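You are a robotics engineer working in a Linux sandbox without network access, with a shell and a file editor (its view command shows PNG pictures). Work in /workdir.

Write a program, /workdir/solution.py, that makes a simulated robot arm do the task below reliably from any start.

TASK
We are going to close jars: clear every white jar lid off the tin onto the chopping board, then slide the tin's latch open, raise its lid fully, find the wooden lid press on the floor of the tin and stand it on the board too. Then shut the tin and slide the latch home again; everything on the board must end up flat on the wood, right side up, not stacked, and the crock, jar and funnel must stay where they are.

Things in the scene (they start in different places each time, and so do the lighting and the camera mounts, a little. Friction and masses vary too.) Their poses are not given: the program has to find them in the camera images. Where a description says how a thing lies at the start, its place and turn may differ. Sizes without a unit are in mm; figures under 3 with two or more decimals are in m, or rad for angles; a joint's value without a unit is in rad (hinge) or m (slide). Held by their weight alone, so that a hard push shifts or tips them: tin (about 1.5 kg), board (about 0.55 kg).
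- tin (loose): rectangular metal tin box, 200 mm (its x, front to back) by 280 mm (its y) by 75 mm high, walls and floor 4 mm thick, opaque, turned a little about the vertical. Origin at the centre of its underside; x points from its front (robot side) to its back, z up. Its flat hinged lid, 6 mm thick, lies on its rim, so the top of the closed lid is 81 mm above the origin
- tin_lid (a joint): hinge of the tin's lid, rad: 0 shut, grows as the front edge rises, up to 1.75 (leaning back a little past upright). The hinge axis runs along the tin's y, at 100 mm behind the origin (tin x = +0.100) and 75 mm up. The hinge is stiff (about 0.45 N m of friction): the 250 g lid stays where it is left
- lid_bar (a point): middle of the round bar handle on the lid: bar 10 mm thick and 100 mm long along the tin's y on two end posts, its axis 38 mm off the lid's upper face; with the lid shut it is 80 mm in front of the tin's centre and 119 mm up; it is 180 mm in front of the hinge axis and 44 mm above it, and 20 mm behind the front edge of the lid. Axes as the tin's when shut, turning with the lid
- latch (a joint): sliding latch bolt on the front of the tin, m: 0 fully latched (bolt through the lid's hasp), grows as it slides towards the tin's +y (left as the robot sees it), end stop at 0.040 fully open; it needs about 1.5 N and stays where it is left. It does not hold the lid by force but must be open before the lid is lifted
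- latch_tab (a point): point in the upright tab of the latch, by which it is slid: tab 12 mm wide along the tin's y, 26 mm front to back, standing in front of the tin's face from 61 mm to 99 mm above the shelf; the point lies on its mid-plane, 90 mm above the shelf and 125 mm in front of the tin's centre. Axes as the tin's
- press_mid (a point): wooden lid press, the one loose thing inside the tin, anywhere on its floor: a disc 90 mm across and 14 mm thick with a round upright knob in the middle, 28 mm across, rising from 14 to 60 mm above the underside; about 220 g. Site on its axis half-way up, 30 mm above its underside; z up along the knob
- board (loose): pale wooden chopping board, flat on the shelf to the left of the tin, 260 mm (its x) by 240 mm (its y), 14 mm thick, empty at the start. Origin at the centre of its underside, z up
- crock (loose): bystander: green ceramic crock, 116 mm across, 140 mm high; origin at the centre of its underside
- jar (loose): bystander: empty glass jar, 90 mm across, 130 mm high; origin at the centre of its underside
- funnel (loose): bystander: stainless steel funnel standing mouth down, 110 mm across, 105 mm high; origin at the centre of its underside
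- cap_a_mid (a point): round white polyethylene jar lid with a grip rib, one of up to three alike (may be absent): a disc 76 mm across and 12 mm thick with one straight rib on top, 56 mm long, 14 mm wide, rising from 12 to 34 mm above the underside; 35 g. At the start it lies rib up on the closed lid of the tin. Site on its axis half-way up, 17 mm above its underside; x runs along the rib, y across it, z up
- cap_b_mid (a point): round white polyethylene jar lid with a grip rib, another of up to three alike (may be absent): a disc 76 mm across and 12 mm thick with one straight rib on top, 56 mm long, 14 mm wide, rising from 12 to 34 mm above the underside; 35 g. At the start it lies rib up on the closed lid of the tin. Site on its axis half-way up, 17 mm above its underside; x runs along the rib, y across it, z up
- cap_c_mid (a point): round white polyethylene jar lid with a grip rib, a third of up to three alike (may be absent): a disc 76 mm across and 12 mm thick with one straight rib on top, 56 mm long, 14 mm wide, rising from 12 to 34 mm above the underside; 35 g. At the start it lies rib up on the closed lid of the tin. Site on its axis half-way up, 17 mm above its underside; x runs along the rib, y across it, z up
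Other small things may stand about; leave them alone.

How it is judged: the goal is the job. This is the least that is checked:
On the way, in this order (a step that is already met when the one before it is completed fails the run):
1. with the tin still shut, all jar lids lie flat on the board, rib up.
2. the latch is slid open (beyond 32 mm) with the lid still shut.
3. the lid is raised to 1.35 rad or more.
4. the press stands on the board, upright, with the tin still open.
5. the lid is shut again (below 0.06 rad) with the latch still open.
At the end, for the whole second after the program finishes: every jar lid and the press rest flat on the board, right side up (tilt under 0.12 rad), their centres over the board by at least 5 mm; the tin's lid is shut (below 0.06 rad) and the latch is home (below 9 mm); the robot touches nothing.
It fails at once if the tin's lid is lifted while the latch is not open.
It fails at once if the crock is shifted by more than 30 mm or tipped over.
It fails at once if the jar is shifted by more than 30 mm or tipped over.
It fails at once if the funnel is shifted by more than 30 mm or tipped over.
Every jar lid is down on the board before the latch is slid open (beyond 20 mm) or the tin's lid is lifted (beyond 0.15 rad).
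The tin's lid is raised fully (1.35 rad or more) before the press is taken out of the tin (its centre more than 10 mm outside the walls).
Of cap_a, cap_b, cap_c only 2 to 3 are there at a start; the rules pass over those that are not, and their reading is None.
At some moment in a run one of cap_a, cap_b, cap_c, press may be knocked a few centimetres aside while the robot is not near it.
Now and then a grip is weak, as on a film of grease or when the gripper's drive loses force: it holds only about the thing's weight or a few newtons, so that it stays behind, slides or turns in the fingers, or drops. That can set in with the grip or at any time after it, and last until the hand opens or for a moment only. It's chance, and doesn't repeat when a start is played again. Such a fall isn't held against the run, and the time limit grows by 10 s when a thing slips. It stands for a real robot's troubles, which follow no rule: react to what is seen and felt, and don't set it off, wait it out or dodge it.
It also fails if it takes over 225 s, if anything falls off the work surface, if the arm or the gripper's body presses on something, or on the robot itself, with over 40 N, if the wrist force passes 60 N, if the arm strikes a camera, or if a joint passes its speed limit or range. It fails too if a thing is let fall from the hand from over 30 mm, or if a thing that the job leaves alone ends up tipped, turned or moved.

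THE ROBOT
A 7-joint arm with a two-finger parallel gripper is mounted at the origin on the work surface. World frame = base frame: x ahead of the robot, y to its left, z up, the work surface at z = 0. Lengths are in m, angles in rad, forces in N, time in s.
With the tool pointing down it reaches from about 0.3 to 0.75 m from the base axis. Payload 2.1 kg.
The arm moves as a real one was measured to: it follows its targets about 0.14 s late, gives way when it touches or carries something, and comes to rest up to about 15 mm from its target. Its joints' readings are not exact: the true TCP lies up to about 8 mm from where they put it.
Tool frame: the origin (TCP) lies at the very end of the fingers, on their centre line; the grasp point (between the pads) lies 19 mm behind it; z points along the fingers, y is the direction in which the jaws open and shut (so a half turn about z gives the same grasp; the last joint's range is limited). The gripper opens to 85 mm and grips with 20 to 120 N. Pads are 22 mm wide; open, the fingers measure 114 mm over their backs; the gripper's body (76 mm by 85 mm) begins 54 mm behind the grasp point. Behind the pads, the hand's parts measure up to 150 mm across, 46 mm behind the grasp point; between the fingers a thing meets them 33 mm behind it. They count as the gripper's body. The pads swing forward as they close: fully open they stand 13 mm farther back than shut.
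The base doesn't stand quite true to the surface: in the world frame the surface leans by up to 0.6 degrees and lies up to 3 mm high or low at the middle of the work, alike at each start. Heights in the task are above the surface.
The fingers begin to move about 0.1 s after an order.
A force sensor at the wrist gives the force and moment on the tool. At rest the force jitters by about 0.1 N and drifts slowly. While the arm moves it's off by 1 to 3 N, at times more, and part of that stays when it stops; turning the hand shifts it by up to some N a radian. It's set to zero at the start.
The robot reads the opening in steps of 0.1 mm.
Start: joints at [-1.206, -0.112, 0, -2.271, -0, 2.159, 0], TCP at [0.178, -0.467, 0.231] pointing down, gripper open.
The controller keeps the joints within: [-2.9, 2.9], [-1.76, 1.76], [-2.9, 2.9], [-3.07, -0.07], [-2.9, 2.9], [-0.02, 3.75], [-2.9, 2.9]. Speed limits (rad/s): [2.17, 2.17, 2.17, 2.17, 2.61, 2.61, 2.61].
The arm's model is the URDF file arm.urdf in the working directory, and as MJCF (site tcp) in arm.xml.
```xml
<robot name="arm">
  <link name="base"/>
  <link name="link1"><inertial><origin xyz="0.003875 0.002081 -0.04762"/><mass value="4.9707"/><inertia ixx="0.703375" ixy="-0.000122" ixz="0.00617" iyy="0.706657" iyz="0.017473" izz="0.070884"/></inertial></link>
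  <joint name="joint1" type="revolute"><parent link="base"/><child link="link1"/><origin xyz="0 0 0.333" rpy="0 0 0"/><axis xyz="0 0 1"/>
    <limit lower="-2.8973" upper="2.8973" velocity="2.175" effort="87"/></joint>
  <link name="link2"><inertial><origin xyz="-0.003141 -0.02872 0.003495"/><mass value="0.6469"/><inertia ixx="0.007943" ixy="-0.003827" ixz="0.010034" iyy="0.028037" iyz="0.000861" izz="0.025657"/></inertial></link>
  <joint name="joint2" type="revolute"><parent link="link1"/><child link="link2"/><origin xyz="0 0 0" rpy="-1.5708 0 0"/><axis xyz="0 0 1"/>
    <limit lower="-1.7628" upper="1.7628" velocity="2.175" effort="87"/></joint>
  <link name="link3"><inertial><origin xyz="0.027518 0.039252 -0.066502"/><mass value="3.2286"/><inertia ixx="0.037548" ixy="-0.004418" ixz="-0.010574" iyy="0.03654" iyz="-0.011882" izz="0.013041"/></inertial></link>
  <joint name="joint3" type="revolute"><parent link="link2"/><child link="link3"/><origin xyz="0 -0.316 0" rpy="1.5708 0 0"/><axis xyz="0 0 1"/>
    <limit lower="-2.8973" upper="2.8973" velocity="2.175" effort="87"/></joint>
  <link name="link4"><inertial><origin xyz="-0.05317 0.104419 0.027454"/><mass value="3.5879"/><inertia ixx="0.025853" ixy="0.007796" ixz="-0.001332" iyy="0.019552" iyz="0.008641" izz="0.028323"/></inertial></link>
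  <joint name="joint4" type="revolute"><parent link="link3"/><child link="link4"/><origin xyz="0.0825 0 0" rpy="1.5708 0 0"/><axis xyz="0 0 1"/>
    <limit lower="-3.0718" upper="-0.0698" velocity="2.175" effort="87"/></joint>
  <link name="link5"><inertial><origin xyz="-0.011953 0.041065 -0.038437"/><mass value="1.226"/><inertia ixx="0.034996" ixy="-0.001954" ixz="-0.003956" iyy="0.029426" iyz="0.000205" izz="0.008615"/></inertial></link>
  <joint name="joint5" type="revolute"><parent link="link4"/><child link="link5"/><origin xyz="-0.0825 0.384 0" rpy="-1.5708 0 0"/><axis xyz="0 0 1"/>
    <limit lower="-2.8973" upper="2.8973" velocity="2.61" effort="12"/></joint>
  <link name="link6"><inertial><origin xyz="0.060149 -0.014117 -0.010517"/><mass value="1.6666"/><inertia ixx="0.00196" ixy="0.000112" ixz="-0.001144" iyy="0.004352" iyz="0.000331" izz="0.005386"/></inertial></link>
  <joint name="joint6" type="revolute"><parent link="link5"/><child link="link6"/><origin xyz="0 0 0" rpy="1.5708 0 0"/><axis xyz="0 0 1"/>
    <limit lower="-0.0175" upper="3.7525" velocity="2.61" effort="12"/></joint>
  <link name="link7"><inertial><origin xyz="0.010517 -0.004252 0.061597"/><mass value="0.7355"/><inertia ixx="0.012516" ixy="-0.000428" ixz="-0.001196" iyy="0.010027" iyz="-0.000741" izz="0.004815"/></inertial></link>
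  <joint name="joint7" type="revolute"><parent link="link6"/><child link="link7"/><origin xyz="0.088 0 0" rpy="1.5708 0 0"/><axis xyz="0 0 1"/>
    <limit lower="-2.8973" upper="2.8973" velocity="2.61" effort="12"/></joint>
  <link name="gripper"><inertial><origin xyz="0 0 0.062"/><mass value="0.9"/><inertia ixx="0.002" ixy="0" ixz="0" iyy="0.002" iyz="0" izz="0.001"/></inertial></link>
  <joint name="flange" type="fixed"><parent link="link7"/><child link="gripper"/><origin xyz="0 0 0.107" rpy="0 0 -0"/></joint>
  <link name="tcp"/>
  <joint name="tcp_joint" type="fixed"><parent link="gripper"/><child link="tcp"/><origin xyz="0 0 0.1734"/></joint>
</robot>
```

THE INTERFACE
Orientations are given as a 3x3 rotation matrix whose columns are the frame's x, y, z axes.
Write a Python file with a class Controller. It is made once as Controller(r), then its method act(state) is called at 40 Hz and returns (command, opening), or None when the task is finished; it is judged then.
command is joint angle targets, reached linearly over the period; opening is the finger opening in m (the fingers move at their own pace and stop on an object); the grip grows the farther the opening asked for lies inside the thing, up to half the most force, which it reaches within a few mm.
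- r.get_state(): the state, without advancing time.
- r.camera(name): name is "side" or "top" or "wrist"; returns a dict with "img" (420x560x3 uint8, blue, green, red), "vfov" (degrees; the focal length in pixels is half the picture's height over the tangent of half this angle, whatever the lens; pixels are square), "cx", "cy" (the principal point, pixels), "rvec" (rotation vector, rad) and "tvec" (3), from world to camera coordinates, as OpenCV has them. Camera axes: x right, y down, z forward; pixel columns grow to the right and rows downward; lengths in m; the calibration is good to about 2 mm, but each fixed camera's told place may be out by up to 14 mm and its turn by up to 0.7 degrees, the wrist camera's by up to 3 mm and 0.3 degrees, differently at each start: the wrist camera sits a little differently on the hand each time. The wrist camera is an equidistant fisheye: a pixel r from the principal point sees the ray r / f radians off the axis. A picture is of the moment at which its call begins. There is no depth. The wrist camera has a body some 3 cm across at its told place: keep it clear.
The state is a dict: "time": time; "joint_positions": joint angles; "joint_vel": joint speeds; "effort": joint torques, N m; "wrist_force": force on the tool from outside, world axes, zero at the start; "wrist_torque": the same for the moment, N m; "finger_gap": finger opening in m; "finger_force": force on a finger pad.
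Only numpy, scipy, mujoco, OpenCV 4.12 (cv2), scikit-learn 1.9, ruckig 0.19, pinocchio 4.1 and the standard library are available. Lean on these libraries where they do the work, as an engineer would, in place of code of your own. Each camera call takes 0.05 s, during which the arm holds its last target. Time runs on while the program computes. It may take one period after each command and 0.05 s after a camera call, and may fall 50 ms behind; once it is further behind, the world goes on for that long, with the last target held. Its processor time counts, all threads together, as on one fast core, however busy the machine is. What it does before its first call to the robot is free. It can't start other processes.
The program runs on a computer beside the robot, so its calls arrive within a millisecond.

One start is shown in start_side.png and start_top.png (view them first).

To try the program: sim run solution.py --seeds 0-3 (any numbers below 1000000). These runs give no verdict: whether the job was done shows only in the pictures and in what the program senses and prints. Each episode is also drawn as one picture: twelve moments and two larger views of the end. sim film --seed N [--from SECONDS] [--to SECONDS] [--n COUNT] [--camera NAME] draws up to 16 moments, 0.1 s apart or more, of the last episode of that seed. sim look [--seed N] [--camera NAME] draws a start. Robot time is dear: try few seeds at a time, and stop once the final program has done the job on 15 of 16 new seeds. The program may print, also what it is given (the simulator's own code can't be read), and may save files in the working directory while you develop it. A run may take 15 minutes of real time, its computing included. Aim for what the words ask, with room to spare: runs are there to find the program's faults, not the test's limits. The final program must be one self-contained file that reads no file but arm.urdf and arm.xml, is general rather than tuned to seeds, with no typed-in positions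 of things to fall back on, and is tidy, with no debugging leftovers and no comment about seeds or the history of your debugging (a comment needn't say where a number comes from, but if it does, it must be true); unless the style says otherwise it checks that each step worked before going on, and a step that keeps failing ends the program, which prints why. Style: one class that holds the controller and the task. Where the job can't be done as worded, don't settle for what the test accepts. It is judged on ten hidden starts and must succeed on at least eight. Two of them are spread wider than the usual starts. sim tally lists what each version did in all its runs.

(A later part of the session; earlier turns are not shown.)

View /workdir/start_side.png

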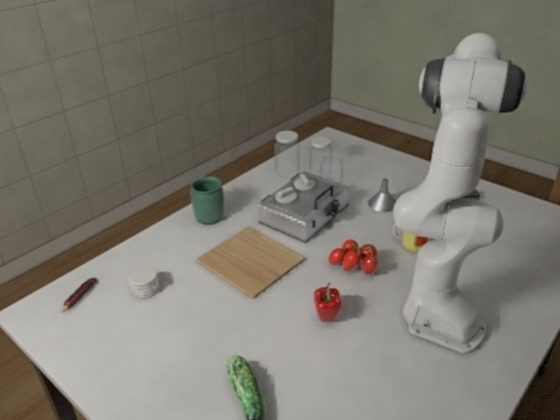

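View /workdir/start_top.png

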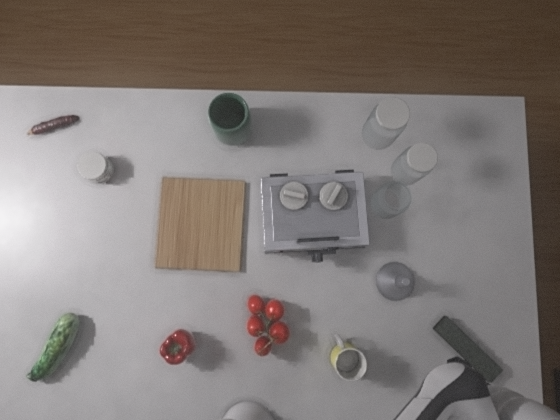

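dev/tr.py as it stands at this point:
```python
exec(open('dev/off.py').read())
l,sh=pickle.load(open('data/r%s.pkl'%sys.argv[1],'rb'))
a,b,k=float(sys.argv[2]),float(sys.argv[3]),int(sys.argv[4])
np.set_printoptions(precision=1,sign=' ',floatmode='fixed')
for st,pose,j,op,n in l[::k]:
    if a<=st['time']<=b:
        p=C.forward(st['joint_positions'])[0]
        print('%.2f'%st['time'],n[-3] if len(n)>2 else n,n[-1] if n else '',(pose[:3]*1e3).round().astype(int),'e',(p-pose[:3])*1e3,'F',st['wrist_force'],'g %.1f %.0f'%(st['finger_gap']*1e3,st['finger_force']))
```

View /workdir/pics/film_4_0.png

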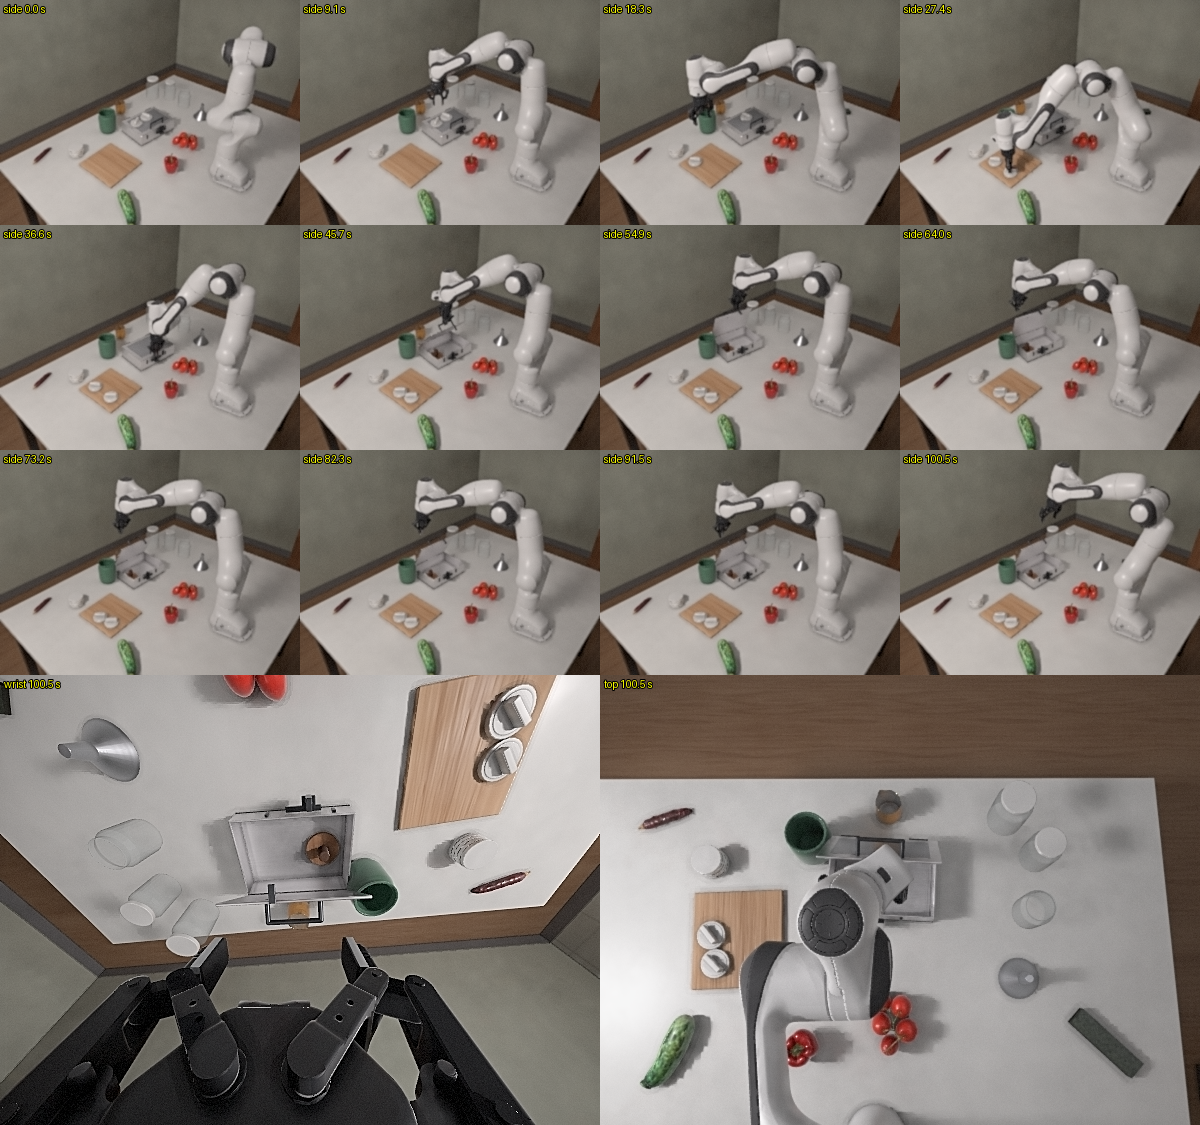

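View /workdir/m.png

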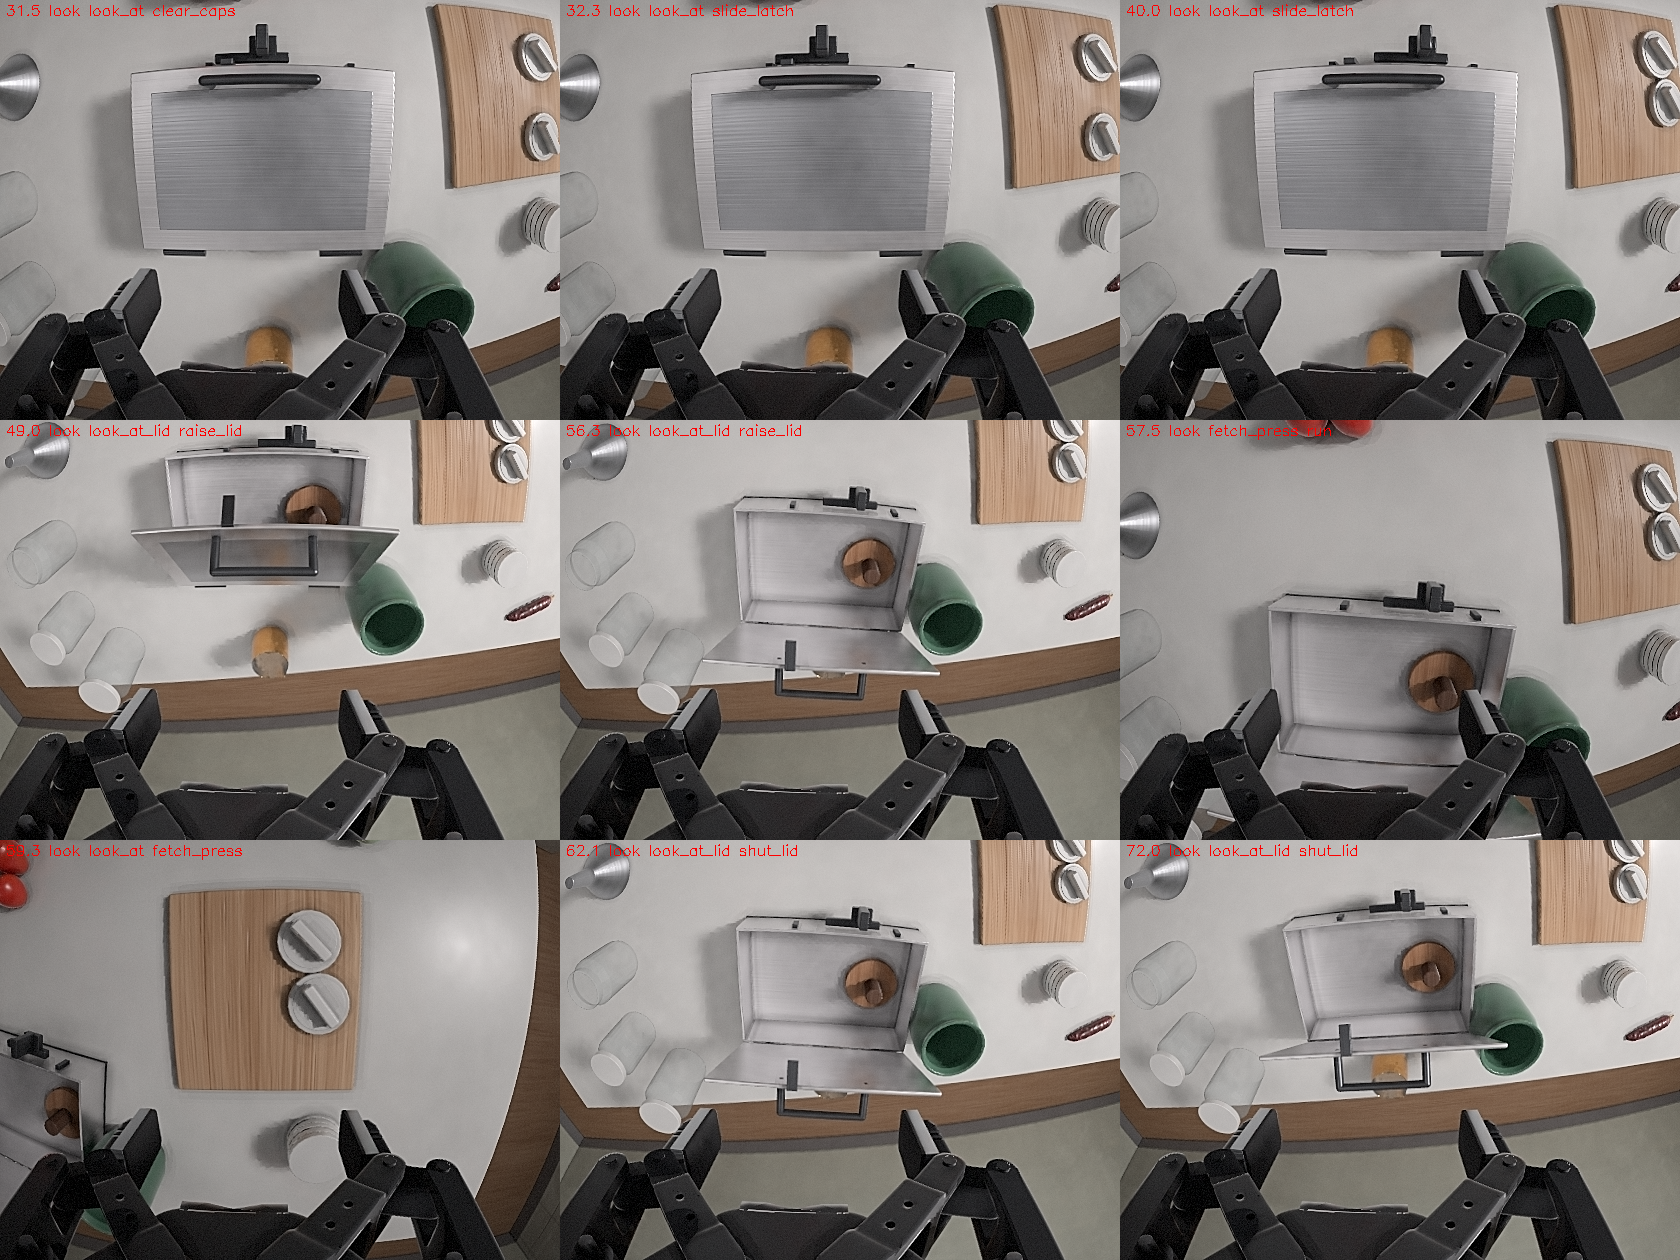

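```bash
cd /workdir; python3 dev/tr.py 4605_ced 33 55 5; python3 dev/tr.py 4605_ced 64 71 8
```

```text
33.09 slide_latch follow [ 486    6  181] e [ 0.4 -0.0  0.0] F [-3.0  0.5 -0.1] g 40.0 0
33.22 slide_latch follow [ 464    9  161] e [ 0.2 -0.5 -0.9] F [-1.5  0.1 -0.6] g 40.0 0
33.34 slide_latch follow [ 448   11  147] e [ 0.4 -0.8 -0.9] F [-2.7 -1.5 -0.0] g 40.0 0
33.47 slide_latch follow [ 440   12  139] e [ 0.4 -0.3 -0.0] F [-3.5 -0.6 -0.0] g 40.0 0
33.59 slide_latch follow [ 438   12  138] e [ 0.0 -0.1  0.1] F [-2.7 -0.8 -0.4] g 40.0 0
33.72 slide_latch follow [ 438   12  137] e [ 0.1 -0.2  0.5] F [-2.4 -0.9  0.5] g 40.0 0
33.84 slide_latch follow [ 438   12  132] e [-0.5 -0.4  1.8] F [-1.7 -1.2  1.4] g 40.0 0
33.97 slide_latch follow [ 438   12  119] e [-1.5 -0.2  1.9] F [-3.1 -1.1  1.4] g 40.0 0
34.09 slide_latch follow [ 438   12  103] e [-1.0 -0.0  1.4] F [-2.7 -1.2  0.8] g 40.0 0
34.22 slide_latch follow [ 438   12   91] e [ 0.0 -0.1  0.7] F [-3.2 -1.0 -1.1] g 40.0 0
34.34 slide_latch follow [ 438   12   85] e [ 0.4 -0.2  0.2] F [-2.4 -0.9 -0.6] g 40.0 0
34.47 slide_latch wait [ 438   12   85] e [ 0.4 -0.1  0.2] F [-2.7 -1.0 -0.1] g 40.0 0
34.59 slide_latch wait [ 438   12   85] e [ 0.4  0.0  0.2] F [-2.8 -1.1 -0.1] g 34.0 0
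34.72 slide_latch wait [ 438   12   85] e [ 0.4 -0.0  0.2] F [-2.8 -1.1  0.2] g 15.4 0
34.84 slide_latch wait [ 438   12   85] e [ 0.4 -0.0  0.3] F [-4.7 -0.9  3.7] g 10.9 42
34.97 slide_latch follow [ 438   12   85] e [ 0.4 -0.0  0.3] F [-4.6 -1.5  3.7] g 10.9 42
35.09 slide_latch follow [ 438   13   85] e [ 0.3 -0.6  0.3] F [-3.3 -2.7  2.6] g 10.9 42
35.22 slide_latch follow [ 439   15   85] e [ 0.2 -0.8  0.4] F [-1.2 -2.7 -1.6] g 10.9 42
35.34 slide_latch follow [ 439   19   85] e [-0.4 -0.9  0.4] F [-1.0 -2.7 -0.5] g 10.9 42
35.47 slide_latch follow [ 440   25   85] e [-0.4 -0.9  0.4] F [-3.0 -3.3  0.1] g 10.9 42
35.59 slide_latch follow [ 440   31   85] e [-0.3 -0.9  0.4] F [-2.1 -3.0  0.1] g 10.9 42
35.72 slide_latch follow [ 441   38   85] e [-0.3 -0.9  0.5] F [-2.8 -1.9  0.2] g 10.9 42
35.84 slide_latch follow [ 442   45   85] e [-0.4 -0.9  0.5] F [-2.6 -1.5  0.3] g 10.9 42
35.97 slide_latch follow [ 442   50   85] e [-0.3 -0.9  0.5] F [-2.6 -2.3  0.7] g 10.9 42
36.09 slide_latch follow [ 443   54   85] e [-0.4 -0.9  0.5] F [-2.6 -2.2  1.1] g 10.9 42
36.22 slide_latch follow [ 443   56   85] e [-0.5 -2.2  0.5] F [-2.4 -3.6  0.4] g 10.9 42
36.34 slide_latch follow [ 443   56   85] e [-0.6 -2.7  0.5] F [-2.1 -3.9  0.2] g 10.9 42
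36.47 run wait [ 443   56   85] e [-0.6 -2.5  0.5] F [-1.7 -3.7 -0.3] g 10.9 42
36.59 slide_latch follow [ 443   56   85] e [-0.6 -2.4  0.5] F [-1.7 -3.6 -0.2] g 10.9 42
36.72 slide_latch follow [ 443   56   85] e [-0.4 -1.7  0.4] F [-1.9 -2.9 -0.2] g 10.9 42
36.84 slide_latch follow [ 443   54   85] e [-0.1 -0.5  0.1] F [-2.0 -2.7 -0.2] g 10.9 42
36.97 slide_latch follow [ 443   54   85] e [-0.0 -0.1 -0.0] F [-2.1 -2.2 -0.0] g 10.9 42
37.09 slide_latch wait [ 443   54   85] e [ 0.0 -0.1 -0.0] F [-2.1 -2.0  0.1] g 10.9 42
37.22 slide_latch wait [ 443   54   85] e [-0.2 -0.1 -0.1] F [-2.5 -1.1  0.4] g 27.9 0
37.34 slide_latch wait [ 443   54   85] e [-0.2 -0.1 -0.1] F [-2.6 -1.0  0.3] g 39.9 0
37.47 back_off follow [ 443   54   85] e [-0.2 -0.1 -0.2] F [-2.6 -0.8  0.2] g 40.0 0
37.59 back_off follow [ 443   54   92] e [-0.1 -0.1 -1.6] F [-2.7 -1.1 -2.6] g 40.0 0
37.72 back_off follow [ 443   54  115] e [ 1.3  0.1 -1.9] F [-2.4 -1.6 -0.2] g 40.0 0
37.84 back_off follow [ 443   54  140] e [ 1.5  0.1 -1.5] F [-3.2 -1.0  2.1] g 40.0 0
37.97 back_off follow [ 443   54  154] e [ 0.1 -0.0 -0.8] F [-2.5 -1.0  1.7] g 40.0 0
38.09 travel follow [ 443   54  155] e [-0.2 -0.1  0.0] F [-2.5 -0.9 -0.1] g 40.0 0
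38.22 travel follow [ 443   54  163] e [-0.4 -0.0 -1.1] F [-3.0 -1.5 -1.1] g 45.9 0
38.34 travel follow [ 443   54  184] e [ 0.1  0.0 -0.9] F [-2.7 -1.6  1.7] g 64.1 0
38.47 travel follow [ 443   54  199] e [ 0.1  0.0 -0.1] F [-2.9 -1.2  2.1] g 81.1 0
38.59 travel follow [ 443   54  200] e [-0.2 -0.0  0.4] F [-2.7 -1.0 -0.6] g 85.0 0
38.72 travel follow [ 445   53  201] e [-1.0  1.3  0.9] F [-3.6 -0.7 -0.9] g 85.0 0
38.84 travel follow [ 457   48  207] e [-1.9  3.6  2.0] F [-4.1  0.1  0.0] g 85.0 0
38.97 travel follow [ 478   39  218] e [-1.5  2.7  2.1] F [-2.9  0.3  0.1] g 85.0 0
39.09 travel follow [ 506   27  232] e [-0.7  0.6  0.8] F [-2.9 -0.3 -0.4] g 85.0 0
39.22 travel follow [ 536   15  247] e [-0.3  0.4 -0.3] F [-4.0  0.1 -0.2] g 85.0 0
39.34 travel follow [ 561    4  260] e [-0.5  1.0 -0.1] F [-2.4  0.0  0.9] g 85.0 0
39.47 travel follow [579  -3 268] e [-0.9  0.3  0.5] F [-3.1 -0.7  0.9] g 85.0 0
39.59 travel follow [586  -6 272] e [-0.8 -0.8  0.5] F [-2.0 -1.3  0.6] g 85.0 0
39.72 look_at wait [587  -6 273] e [-0.4 -0.7  0.0] F [-2.7 -1.1 -0.0] g 85.0 0
39.84 look_at wait [587  -6 273] e [-0.4 -0.7 -0.0] F [-2.8 -0.7  0.2] g 85.0 0
39.97 look_at wait [587  -6 273] e [-0.4 -0.7  0.0] F [-2.8 -0.8  0.0] g 85.0 0
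40.14 lift_by_bar follow [587  -6 272] e [-0.3 -0.7  0.1] F [-2.7 -1.0  0.2] g 85.0 0
40.27 lift_by_bar follow [585  -6 271] e [ 0.5 -0.8  0.2] F [-3.3 -0.5  1.1] g 72.8 0
40.39 lift_by_bar follow [580  -5 265] e [ 2.1 -0.8 -1.5] F [-3.6 -1.1  0.5] g 54.9 0
40.52 lift_by_bar follow [571  -4 256] e [ 1.9 -0.9 -2.3] F [-1.5 -2.3  0.9] g 35.8 0
40.64 lift_by_bar follow [559  -3 243] e [ 1.1 -1.4 -0.9] F [-2.4 -3.6  1.3] g 34.0 0
40.77 lift_by_bar follow [544  -1 227] e [ 0.5 -1.0  0.5] F [-3.0 -2.8  0.3] g 34.0 0
40.89 lift_by_bar follow [ 528    1  210] e [ 0.2 -0.1 -0.1] F [-3.3 -3.5 -0.2] g 34.0 0
41.02 lift_by_bar follow [ 513    4  194] e [ 0.3 -0.0 -1.0] F [-3.0 -4.0 -0.8] g 34.0 0
41.14 lift_by_bar follow [ 500    5  180] e [ 0.5 -0.5 -0.9] F [-4.0 -3.7 -0.5] g 34.0 0
41.27 lift_by_bar follow [ 491    7  170] e [ 0.4 -0.4 -0.1] F [-2.0 -5.4 -0.5] g 34.0 0
41.39 lift_by_bar follow [ 485    7  164] e [ 0.0 -0.1  0.3] F [-1.9 -4.5 -0.1] g 34.0 0
41.52 lift_by_bar follow [ 482    8  162] e [-0.1 -0.1 -0.1] F [-2.6 -4.9 -0.2] g 34.0 0
41.64 lift_by_bar follow [ 482    8  161] e [-0.1 -0.1 -0.1] F [-2.4 -4.8  0.1] g 34.0 0
41.77 lift_by_bar follow [ 482    8  160] e [-0.2 -0.1  0.8] F [-2.4 -4.5  1.1] g 34.0 0
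41.89 lift_by_bar follow [ 482    8  151] e [-1.0  0.1  2.0] F [-3.2 -5.0  1.3] g 34.0 0
42.02 lift_by_bar follow [ 482    8  137] e [-1.4  0.2  1.7] F [-2.0 -4.8 -0.2] g 34.0 0
42.14 lift_by_bar follow [ 482    8  121] e [-0.6  0.3  0.8] F [-2.0 -5.3 -0.5] g 34.0 0
42.27 lift_by_bar follow [ 482    8  110] e [ 0.2  0.2  0.2] F [-1.8 -5.0 -0.1] g 34.0 0
42.39 lift_by_bar follow [ 482    8  106] e [ 0.4  0.2  0.3] F [-2.1 -4.8 -0.3] g 34.0 0
42.52 lift_by_bar wait [ 482    8  106] e [ 0.4  0.2  0.4] F [-2.4 -4.9  0.4] g 34.0 0
42.64 lift_by_bar wait [ 482    8  106] e [ 0.4  0.2  0.4] F [-2.2 -5.0  0.1] g 24.5 0
42.77 lift_by_bar wait [ 482    8  106] e [-0.9  0.4  0.0] F [-4.4 -4.6  2.8] g 8.8 29
42.89 lift_by_bar wait [ 482    8  106] e [-0.9  0.4  0.1] F [-4.1 -4.6  3.1] g 8.6 31
43.02 raise_lid follow [ 482    8  106] e [-0.9  0.3 -0.0] F [-4.4 -4.5  3.0] g 8.6 31
43.14 raise_lid follow [ 482    8  107] e [-1.1  0.4 -0.9] F [-3.7 -4.3  0.5] g 8.6 31
43.27 raise_lid follow [ 483    8  110] e [-1.7  0.5 -3.3] F [-2.9 -4.6 -3.7] g 8.6 31
43.39 raise_lid follow [ 484    7  114] e [-2.7  0.6 -6.6] F [-3.4 -4.6 -5.0] g 8.6 31
43.52 raise_lid follow [ 487    7  121] e [-3.3  0.7 -7.3] F [-3.8 -5.0 -5.0] g 8.6 31
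43.64 raise_lid follow [ 490    7  130] e [-3.8  0.7 -6.8] F [-3.5 -5.9 -5.1] g 8.6 30
43.77 raise_lid follow [ 495    6  141] e [-4.6  0.9 -7.1] F [-4.6 -5.7 -4.2] g 8.6 30
43.89 raise_lid follow [ 501    5  153] e [-4.9  1.3 -7.4] F [-4.7 -5.1 -4.5] g 8.6 30
44.02 raise_lid follow [ 509    4  166] e [-4.5  1.8 -7.4] F [-5.2 -5.2 -4.2] g 8.6 30
44.14 raise_lid follow [ 519    3  179] e [-4.2  2.2 -7.5] F [-3.9 -4.0 -4.8] g 8.6 30
44.27 raise_lid follow [ 530    2  191] e [-4.7  2.6 -7.0] F [-2.9 -5.1 -6.5] g 8.6 30
44.39 raise_lid follow [ 541    0  202] e [-5.7  2.7 -5.9] F [-4.8 -5.1 -6.0] g 8.6 29
44.52 raise_lid follow [553  -1 211] e [-6.2  3.0 -5.5] F [-4.9 -4.3 -3.6] g 8.6 29
44.64 raise_lid follow [564  -2 219] e [-5.9  3.3 -6.0] F [-5.0 -5.8 -2.8] g 8.6 29
44.77 raise_lid follow [574  -4 225] e [-5.6  3.5 -6.8] F [-3.2 -4.7 -6.7] g 8.6 29
44.89 raise_lid follow [582  -5 229] e [-5.3  3.6 -7.2] F [-5.1 -4.4 -2.7] g 8.6 29
45.02 raise_lid follow [588  -5 232] e [-5.3  3.6 -7.1] F [-4.1 -4.8 -4.3] g 8.6 29
45.14 raise_lid follow [592  -6 233] e [-5.4  3.6 -6.9] F [-4.7 -5.1 -5.3] g 8.6 29
45.27 raise_lid follow [594  -6 234] e [-5.4  3.7 -7.0] F [-4.4 -4.5 -5.6] g 8.6 29
45.39 raise_lid follow [594  -6 234] e [-5.8  3.7 -7.2] F [-4.2 -4.6 -6.3] g 8.6 29
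45.52 raise_lid wait [595  -6 234] e [-5.9  3.7 -7.2] F [-4.2 -4.6 -6.3] g 8.6 29
45.64 lift_by_bar wait [595  -6 234] e [-5.8  3.7 -7.2] F [-4.2 -4.5 -6.3] g 8.6 29
45.77 lift_by_bar wait [595  -6 234] e [-3.6  3.5 -4.7] F [-3.0 -4.4 -0.5] g 18.2 0
45.89 lift_by_bar wait [595  -6 234] e [ 1.2  3.2  1.1] F [-1.7 -5.4  0.6] g 27.9 0
46.02 lift_by_bar wait [595  -6 234] e [ 0.8  3.2  0.6] F [-2.1 -4.9 -0.2] g 28.1 0
46.14 back_off follow [594  -6 237] e [ 0.6  3.1 -0.8] F [-1.9 -4.4 -2.0] g 28.1 0
46.27 back_off follow [592  -6 254] e [ 0.6  2.6 -2.5] F [-1.2 -5.5 -1.7] g 28.1 0
46.39 back_off follow [588  -5 279] e [ 1.2  1.7 -1.6] F [-2.4 -3.7  0.3] g 28.1 0
46.52 back_off follow [586  -5 293] e [ 0.4  0.7 -0.2] F [-2.2 -4.1  1.0] g 28.1 0
46.64 travel follow [586  -5 294] e [-0.1  0.2  0.4] F [-2.0 -5.0 -0.6] g 28.1 0
46.77 travel follow [586  -5 301] e [-0.1  0.2 -1.0] F [-3.0 -4.2 -0.4] g 33.9 0
46.89 travel follow [586  -5 315] e [ 0.1  0.2 -1.3] F [-2.1 -3.7  1.5] g 52.4 0
47.02 travel follow [586  -5 320] e [ 0.1  0.2  0.1] F [-2.1 -4.9  0.5] g 70.5 0
47.14 travel follow [586  -5 320] e [ 0.2  0.0  0.1] F [-2.3 -4.7 -0.3] g 84.7 0
47.27 travel follow [586  -5 322] e [ 0.5 -0.3  0.3] F [-2.1 -4.7 -0.9] g 85.0 0
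47.39 travel follow [584  -5 327] e [-0.1 -0.5  0.5] F [-2.0 -4.2 -0.5] g 85.0 0
47.52 travel follow [582  -5 336] e [-0.3 -0.3  0.6] F [-2.9 -5.2 -1.2] g 85.0 0
47.64 travel follow [580  -4 347] e [-0.3 -0.8  0.3] F [-2.7 -4.4 -1.4] g 85.0 0
47.77 travel follow [576  -4 361] e [-0.1 -1.4  0.1] F [-2.5 -3.1 -1.0] g 85.0 0
47.89 travel follow [573  -3 376] e [ 0.0 -1.6 -0.0] F [-1.0 -0.8 -1.6] g 85.0 0
48.02 travel follow [569  -3 390] e [-0.1 -1.6 -0.0] F [-3.5 -0.6  0.8] g 85.0 0
48.14 travel follow [566  -3 402] e [-0.3 -0.8 -0.2] F [-2.4 -1.3 -1.5] g 85.0 0
48.27 travel follow [564  -2 412] e [-0.3 -0.2 -0.2] F [-3.1 -1.3 -0.2] g 85.0 0
48.39 travel follow [562  -2 419] e [-0.3 -0.2 -0.2] F [-2.3 -0.5 -0.6] g 85.0 0
48.52 travel follow [562  -2 422] e [-0.2 -0.1  0.0] F [-2.7 -1.1 -0.1] g 85.0 0
48.64 travel follow [562  -2 422] e [ 0.1  0.2 -0.2] F [-2.5 -1.2 -0.9] g 85.0 0
48.77 look_at_lid wait [562  -2 422] e [ 0.1  0.3 -0.1] F [-2.6 -1.0 -1.0] g 85.0 0
48.89 look_at_lid wait [562  -2 422] e [ 0.2  0.1 -0.1] F [-2.4 -1.1 -0.9] g 85.0 0
49.07 push_open follow [562  -2 422] e [ 0.2 -0.0  0.0] F [-2.2 -1.1 -0.6] g 85.0 0
49.19 push_open follow [560  -1 417] e [ 0.4  0.1 -0.4] F [-2.5 -0.7  1.0] g 79.4 0
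49.32 push_open follow [ 553    2  397] e [-0.6  0.5 -1.5] F [-1.3  0.5  2.7] g 62.2 0
49.44 push_open follow [ 543    8  362] e [-0.1  0.3 -1.0] F [-1.8 -2.3  1.5] g 43.5 0
49.57 push_open follow [ 530   14  322] e [ 0.1 -0.1 -0.1] F [-2.9 -0.9  0.2] g 23.7 0
49.69 push_open follow [ 519   20  288] e [-1.0  0.0  1.2] F [-3.5 -1.1 -0.6] g 4.3 0
49.82 push_open follow [ 512   23  267] e [-1.6  0.4  1.8] F [-2.8 -1.0 -1.7] g 0.0 0
49.94 push_open follow [ 511   24  262] e [-1.4  0.3  1.1] F [-2.4 -0.7 -0.7] g 0.0 0
50.07 push_open follow [ 511   24  261] e [-1.3  0.0  0.5] F [-2.3 -0.9  0.5] g 0.0 0
50.19 push_open follow [ 511   24  252] e [-0.1  0.2  0.4] F [-2.9 -0.9  1.2] g 0.0 0
50.32 push_open follow [ 511   24  232] e [ 0.2  0.6 -0.3] F [-2.3 -1.0 -0.4] g 0.0 0
50.44 push_open follow [ 511   24  209] e [ 0.4  1.1 -0.1] F [-2.3 -0.4 -1.4] g 0.0 0
50.57 push_open follow [ 511   24  195] e [ 0.1  1.4  0.6] F [-2.3 -0.9 -1.7] g 0.0 0
50.69 push_open follow [ 511   24  192] e [-0.2  1.5  0.8] F [-2.4 -0.7 -0.4] g 0.0 0
50.82 raise_lid follow [ 511   24  192] e [-0.2  1.3  0.7] F [-2.4 -0.8 -0.4] g 0.0 0
50.94 raise_lid follow [ 511   24  193] e [-0.7  1.3  0.2] F [-2.9 -0.9 -0.6] g 0.0 0
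51.07 raise_lid follow [ 513   24  194] e [-0.7  1.5  0.2] F [-3.1 -0.9 -0.6] g 0.0 0
51.19 raise_lid follow [ 516   24  197] e [-0.6  1.5  0.4] F [-2.6 -1.1 -0.8] g 0.0 0
51.32 raise_lid follow [ 520   23  202] e [-0.2  1.6  0.2] F [-2.4 -1.3 -0.0] g 0.0 0
51.44 raise_lid follow [ 526   22  207] e [-0.1  1.2 -0.1] F [-2.0 -0.8 -1.1] g 0.0 0
51.57 raise_lid follow [ 535   21  214] e [-0.1  0.5 -0.0] F [-2.6 -0.4 -0.9] g 0.0 0
51.69 raise_lid follow [ 545   20  222] e [-4.1  0.9 -2.9] F [-7.2 -0.5 -1.2] g 0.0 2
51.82 raise_lid follow [ 557   19  229] e [-4.7  1.0 -3.5] F [-5.7 -1.3 -2.1] g 0.0 2
51.94 raise_lid follow [ 570   17  237] e [-3.9  0.5 -2.5] F [-6.6 -0.5 -2.2] g 0.0 2
52.07 raise_lid follow [ 585   15  243] e [-3.6  0.3 -1.7] F [-6.1 -0.3 -1.0] g 0.0 2
52.19 raise_lid follow [ 600   13  249] e [-3.7  0.2 -1.3] F [-6.0 -0.3 -0.7] g 0.0 2
52.32 raise_lid follow [ 616   11  253] e [-3.8  0.1 -0.8] F [-6.7 -1.2  0.5] g 0.0 2
52.44 raise_lid follow [ 631   10  255] e [-3.6 -0.1 -0.1] F [-6.5 -1.5  2.2] g 0.0 2
52.57 raise_lid follow [ 644    8  257] e [-3.5 -0.2  0.5] F [-6.2 -1.2  1.5] g -0.0 2
52.69 raise_lid follow [ 657    6  257] e [-3.5 -0.2  0.9] F [-5.4 -0.5  1.1] g -0.0 2
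52.82 raise_lid follow [ 667    5  257] e [-3.2 -0.2  1.1] F [-5.5 -0.7  1.3] g -0.0 1
52.94 raise_lid follow [ 675    4  256] e [-3.0 -0.3  1.1] F [-5.7 -1.0  1.4] g -0.0 1
53.07 raise_lid follow [ 681    3  256] e [-3.0 -0.3  1.0] F [-5.9 -0.5  1.4] g -0.0 1
53.19 raise_lid follow [ 684    3  255] e [-2.8 -0.3  1.3] F [-5.8 -0.6  1.7] g -0.0 1
53.32 raise_lid follow [ 686    3  255] e [-2.7 -0.3  1.4] F [-5.9 -0.5  1.5] g -0.0 1
53.44 raise_lid follow [ 687    3  255] e [-2.8 -0.2  1.3] F [-5.7 -0.4  1.0] g -0.0 1
53.57 raise_lid wait [ 687    3  255] e [-2.9 -0.3  1.2] F [-5.9 -0.5  1.1] g -0.0 1
53.69 push_open follow [ 687    3  255] e [-2.9 -0.3  1.2] F [-5.9 -0.5  1.1] g -0.0 1
53.82 push_open follow [ 683    3  255] e [-0.8 -0.7  0.6] F [-2.0 -1.1 -0.3] g 0.0 0
53.94 push_open follow [ 673    4  256] e [ 2.8 -1.9 -1.7] F [-2.6 -1.0 -1.0] g 0.0 0
54.07 push_open follow [ 667    5  257] e [ 2.9 -2.6 -2.7] F [-3.0 -1.2 -0.4] g 0.0 0
54.19 back_off follow [ 667    5  258] e [ 2.8 -2.7 -1.1] F [-2.3 -1.1 -1.8] g 0.0 0
54.32 back_off follow [ 663    5  272] e [ 1.6 -2.7 -0.3] F [-1.6 -1.8 -1.7] g 0.0 0
54.44 back_off follow [ 657    6  295] e [ 0.2 -2.0 -0.5] F [-2.5 -0.3 -0.6] g 0.0 0
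54.57 back_off follow [ 652    7  312] e [ 0.1 -1.7 -0.6] F [-3.1 -1.2  0.8] g 0.0 0
54.69 travel follow [ 652    7  315] e [ 0.1 -1.4 -0.5] F [-2.6 -0.8 -1.3] g 0.0 0
54.82 travel follow [ 652    7  316] e [ 0.2 -1.1 -0.8] F [-2.4 -1.2 -0.9] g 2.4 0
54.94 travel follow [ 652    7  319] e [ 0.4 -0.8 -0.9] F [-2.5 -1.2 -0.8] g 20.7 0
64.07 push_shut follow [ 743   81  286] e [ 0.7  0.3 -0.4] F [-3.0 -0.8 -0.2] g 0.0 0
64.27 push_shut follow [ 743   81  256] e [ 0.7  0.4 -0.4] F [-3.4 -0.5 -1.3] g 0.0 0
64.47 shut_lid follow [ 743   81  251] e [ 0.2  0.4  0.6] F [-2.5 -1.1 -0.5] g 0.0 0
64.67 shut_lid follow [ 742   81  251] e [ 0.8  0.3 -0.4] F [-2.6 -0.9 -0.2] g 0.0 0
64.87 shut_lid follow [ 738   82  253] e [ 1.8 -0.0 -1.6] F [-2.2 -0.9 -0.5] g 0.0 0
65.07 shut_lid follow [ 729   83  255] e [ 2.0  0.4 -0.4] F [ 0.0 -1.4 -1.1] g 0.0 1
65.27 shut_lid follow [ 714   85  258] e [ 4.0 -0.1 -1.1] F [-0.5 -1.8 -1.1] g 0.0 1
65.47 shut_lid follow [ 692   88  260] e [ 4.5 -0.1 -1.4] F [ 0.4 -0.7 -1.5] g 0.0 1
65.67 shut_lid follow [ 664   91  259] e [ 3.9 -1.5 -0.6] F [-0.9 -1.5  0.1] g 0.0 1
65.87 shut_lid follow [ 636   95  253] e [ 1.4 -1.5 -1.2] F [-2.1 -0.9  0.4] g 0.0 0
66.07 shut_lid follow [ 607   98  241] e [ 1.8 -1.8 -1.4] F [-2.0 -1.9  0.8] g 0.0 0
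66.27 shut_lid follow [ 579  101  224] e [ 2.0 -1.9 -1.6] F [-4.1 -1.8  0.6] g 0.0 0
66.47 shut_lid follow [ 556  104  203] e [ 1.8 -1.7 -1.7] F [-2.6 -0.3 -0.3] g 0.0 0
66.67 shut_lid follow [ 537  107  180] e [ 1.5 -2.0 -1.3] F [-2.5 -0.9 -0.3] g 0.0 0
66.87 shut_lid follow [ 524  108  157] e [ 0.3 -2.1  0.8] F [-2.9  0.0  0.1] g 0.0 0
67.07 shut_lid follow [ 516  109  138] e [ 0.5 -2.2  0.2] F [-2.3 -1.6 -0.9] g 0.0 0
67.27 shut_lid follow [ 511  110  122] e [ 0.9 -2.1 -0.0] F [-3.1 -1.0  0.4] g 0.0 0
67.47 shut_lid follow [ 509  110  112] e [ 1.0 -2.0  0.7] F [-2.7 -1.3  0.3] g 0.0 0
67.67 shut_lid follow [ 508  110  107] e [ 1.3 -2.1  0.5] F [-2.6 -1.1  0.1] g 0.0 0
67.87 shut_lid follow [ 508  110  105] e [ 1.1 -2.1  0.9] F [-2.5 -0.9  0.1] g 0.0 0
68.07 push_shut follow [ 508  110  105] e [ 1.1 -2.1  1.0] F [-2.7 -1.0  0.3] g 0.0 0
68.27 push_shut follow [ 508  110  101] e [ 1.3 -1.9  0.7] F [-3.4 -1.4  0.3] g 0.0 0
68.47 push_shut follow [ 507  110   92] e [ 1.2 -1.8  0.0] F [-3.0 -0.6  0.9] g 0.0 0
68.67 push_shut follow [ 506  110   82] e [ 1.1 -1.6  0.6] F [-2.2 -1.1  0.3] g 0.0 0
68.87 push_shut follow [ 506  111   75] e [ 0.9 -1.6  0.5] F [-2.7 -0.5 -0.1] g 0.0 0
69.07 shut_lid wait [ 506  111   74] e [ 0.7 -1.7  0.6] F [-2.6 -0.8  0.4] g 0.0 0
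69.27 back_off follow [ 506  111   77] e [ 1.0 -1.5 -0.4] F [-3.4 -0.5 -1.5] g 0.0 0
69.47 back_off follow [ 506  111  109] e [ 1.6 -1.0 -2.5] F [-1.6  0.6 -0.1] g 0.0 0
69.67 back_off follow [ 506  111  142] e [ 1.2 -0.9 -0.4] F [-1.8 -0.6  2.2] g 0.0 0
69.87 travel follow [ 506  111  145] e [ 0.5 -0.6  0.1] F [-2.2 -1.0 -1.2] g 0.0 0
70.07 travel follow [ 506  111  172] e [ 0.1 -0.5 -0.5] F [-1.7 -1.2 -2.9] g 24.6 0
70.27 travel follow [ 506  111  237] e [ 0.8 -0.0  0.0] F [-2.3 -2.8  1.5] g 54.4 0
70.47 travel follow [ 506  111  298] e [-0.3 -0.1 -1.0] F [-2.9  1.2  2.1] g 82.2 0
70.67 travel follow [ 506  111  320] e [-1.0 -0.1  0.3] F [-3.3 -1.2  0.8] g 85.0 0
70.87 travel follow [ 507  108  322] e [-1.2  1.5  0.1] F [-2.2 -0.1 -2.0] g 85.0 0
```

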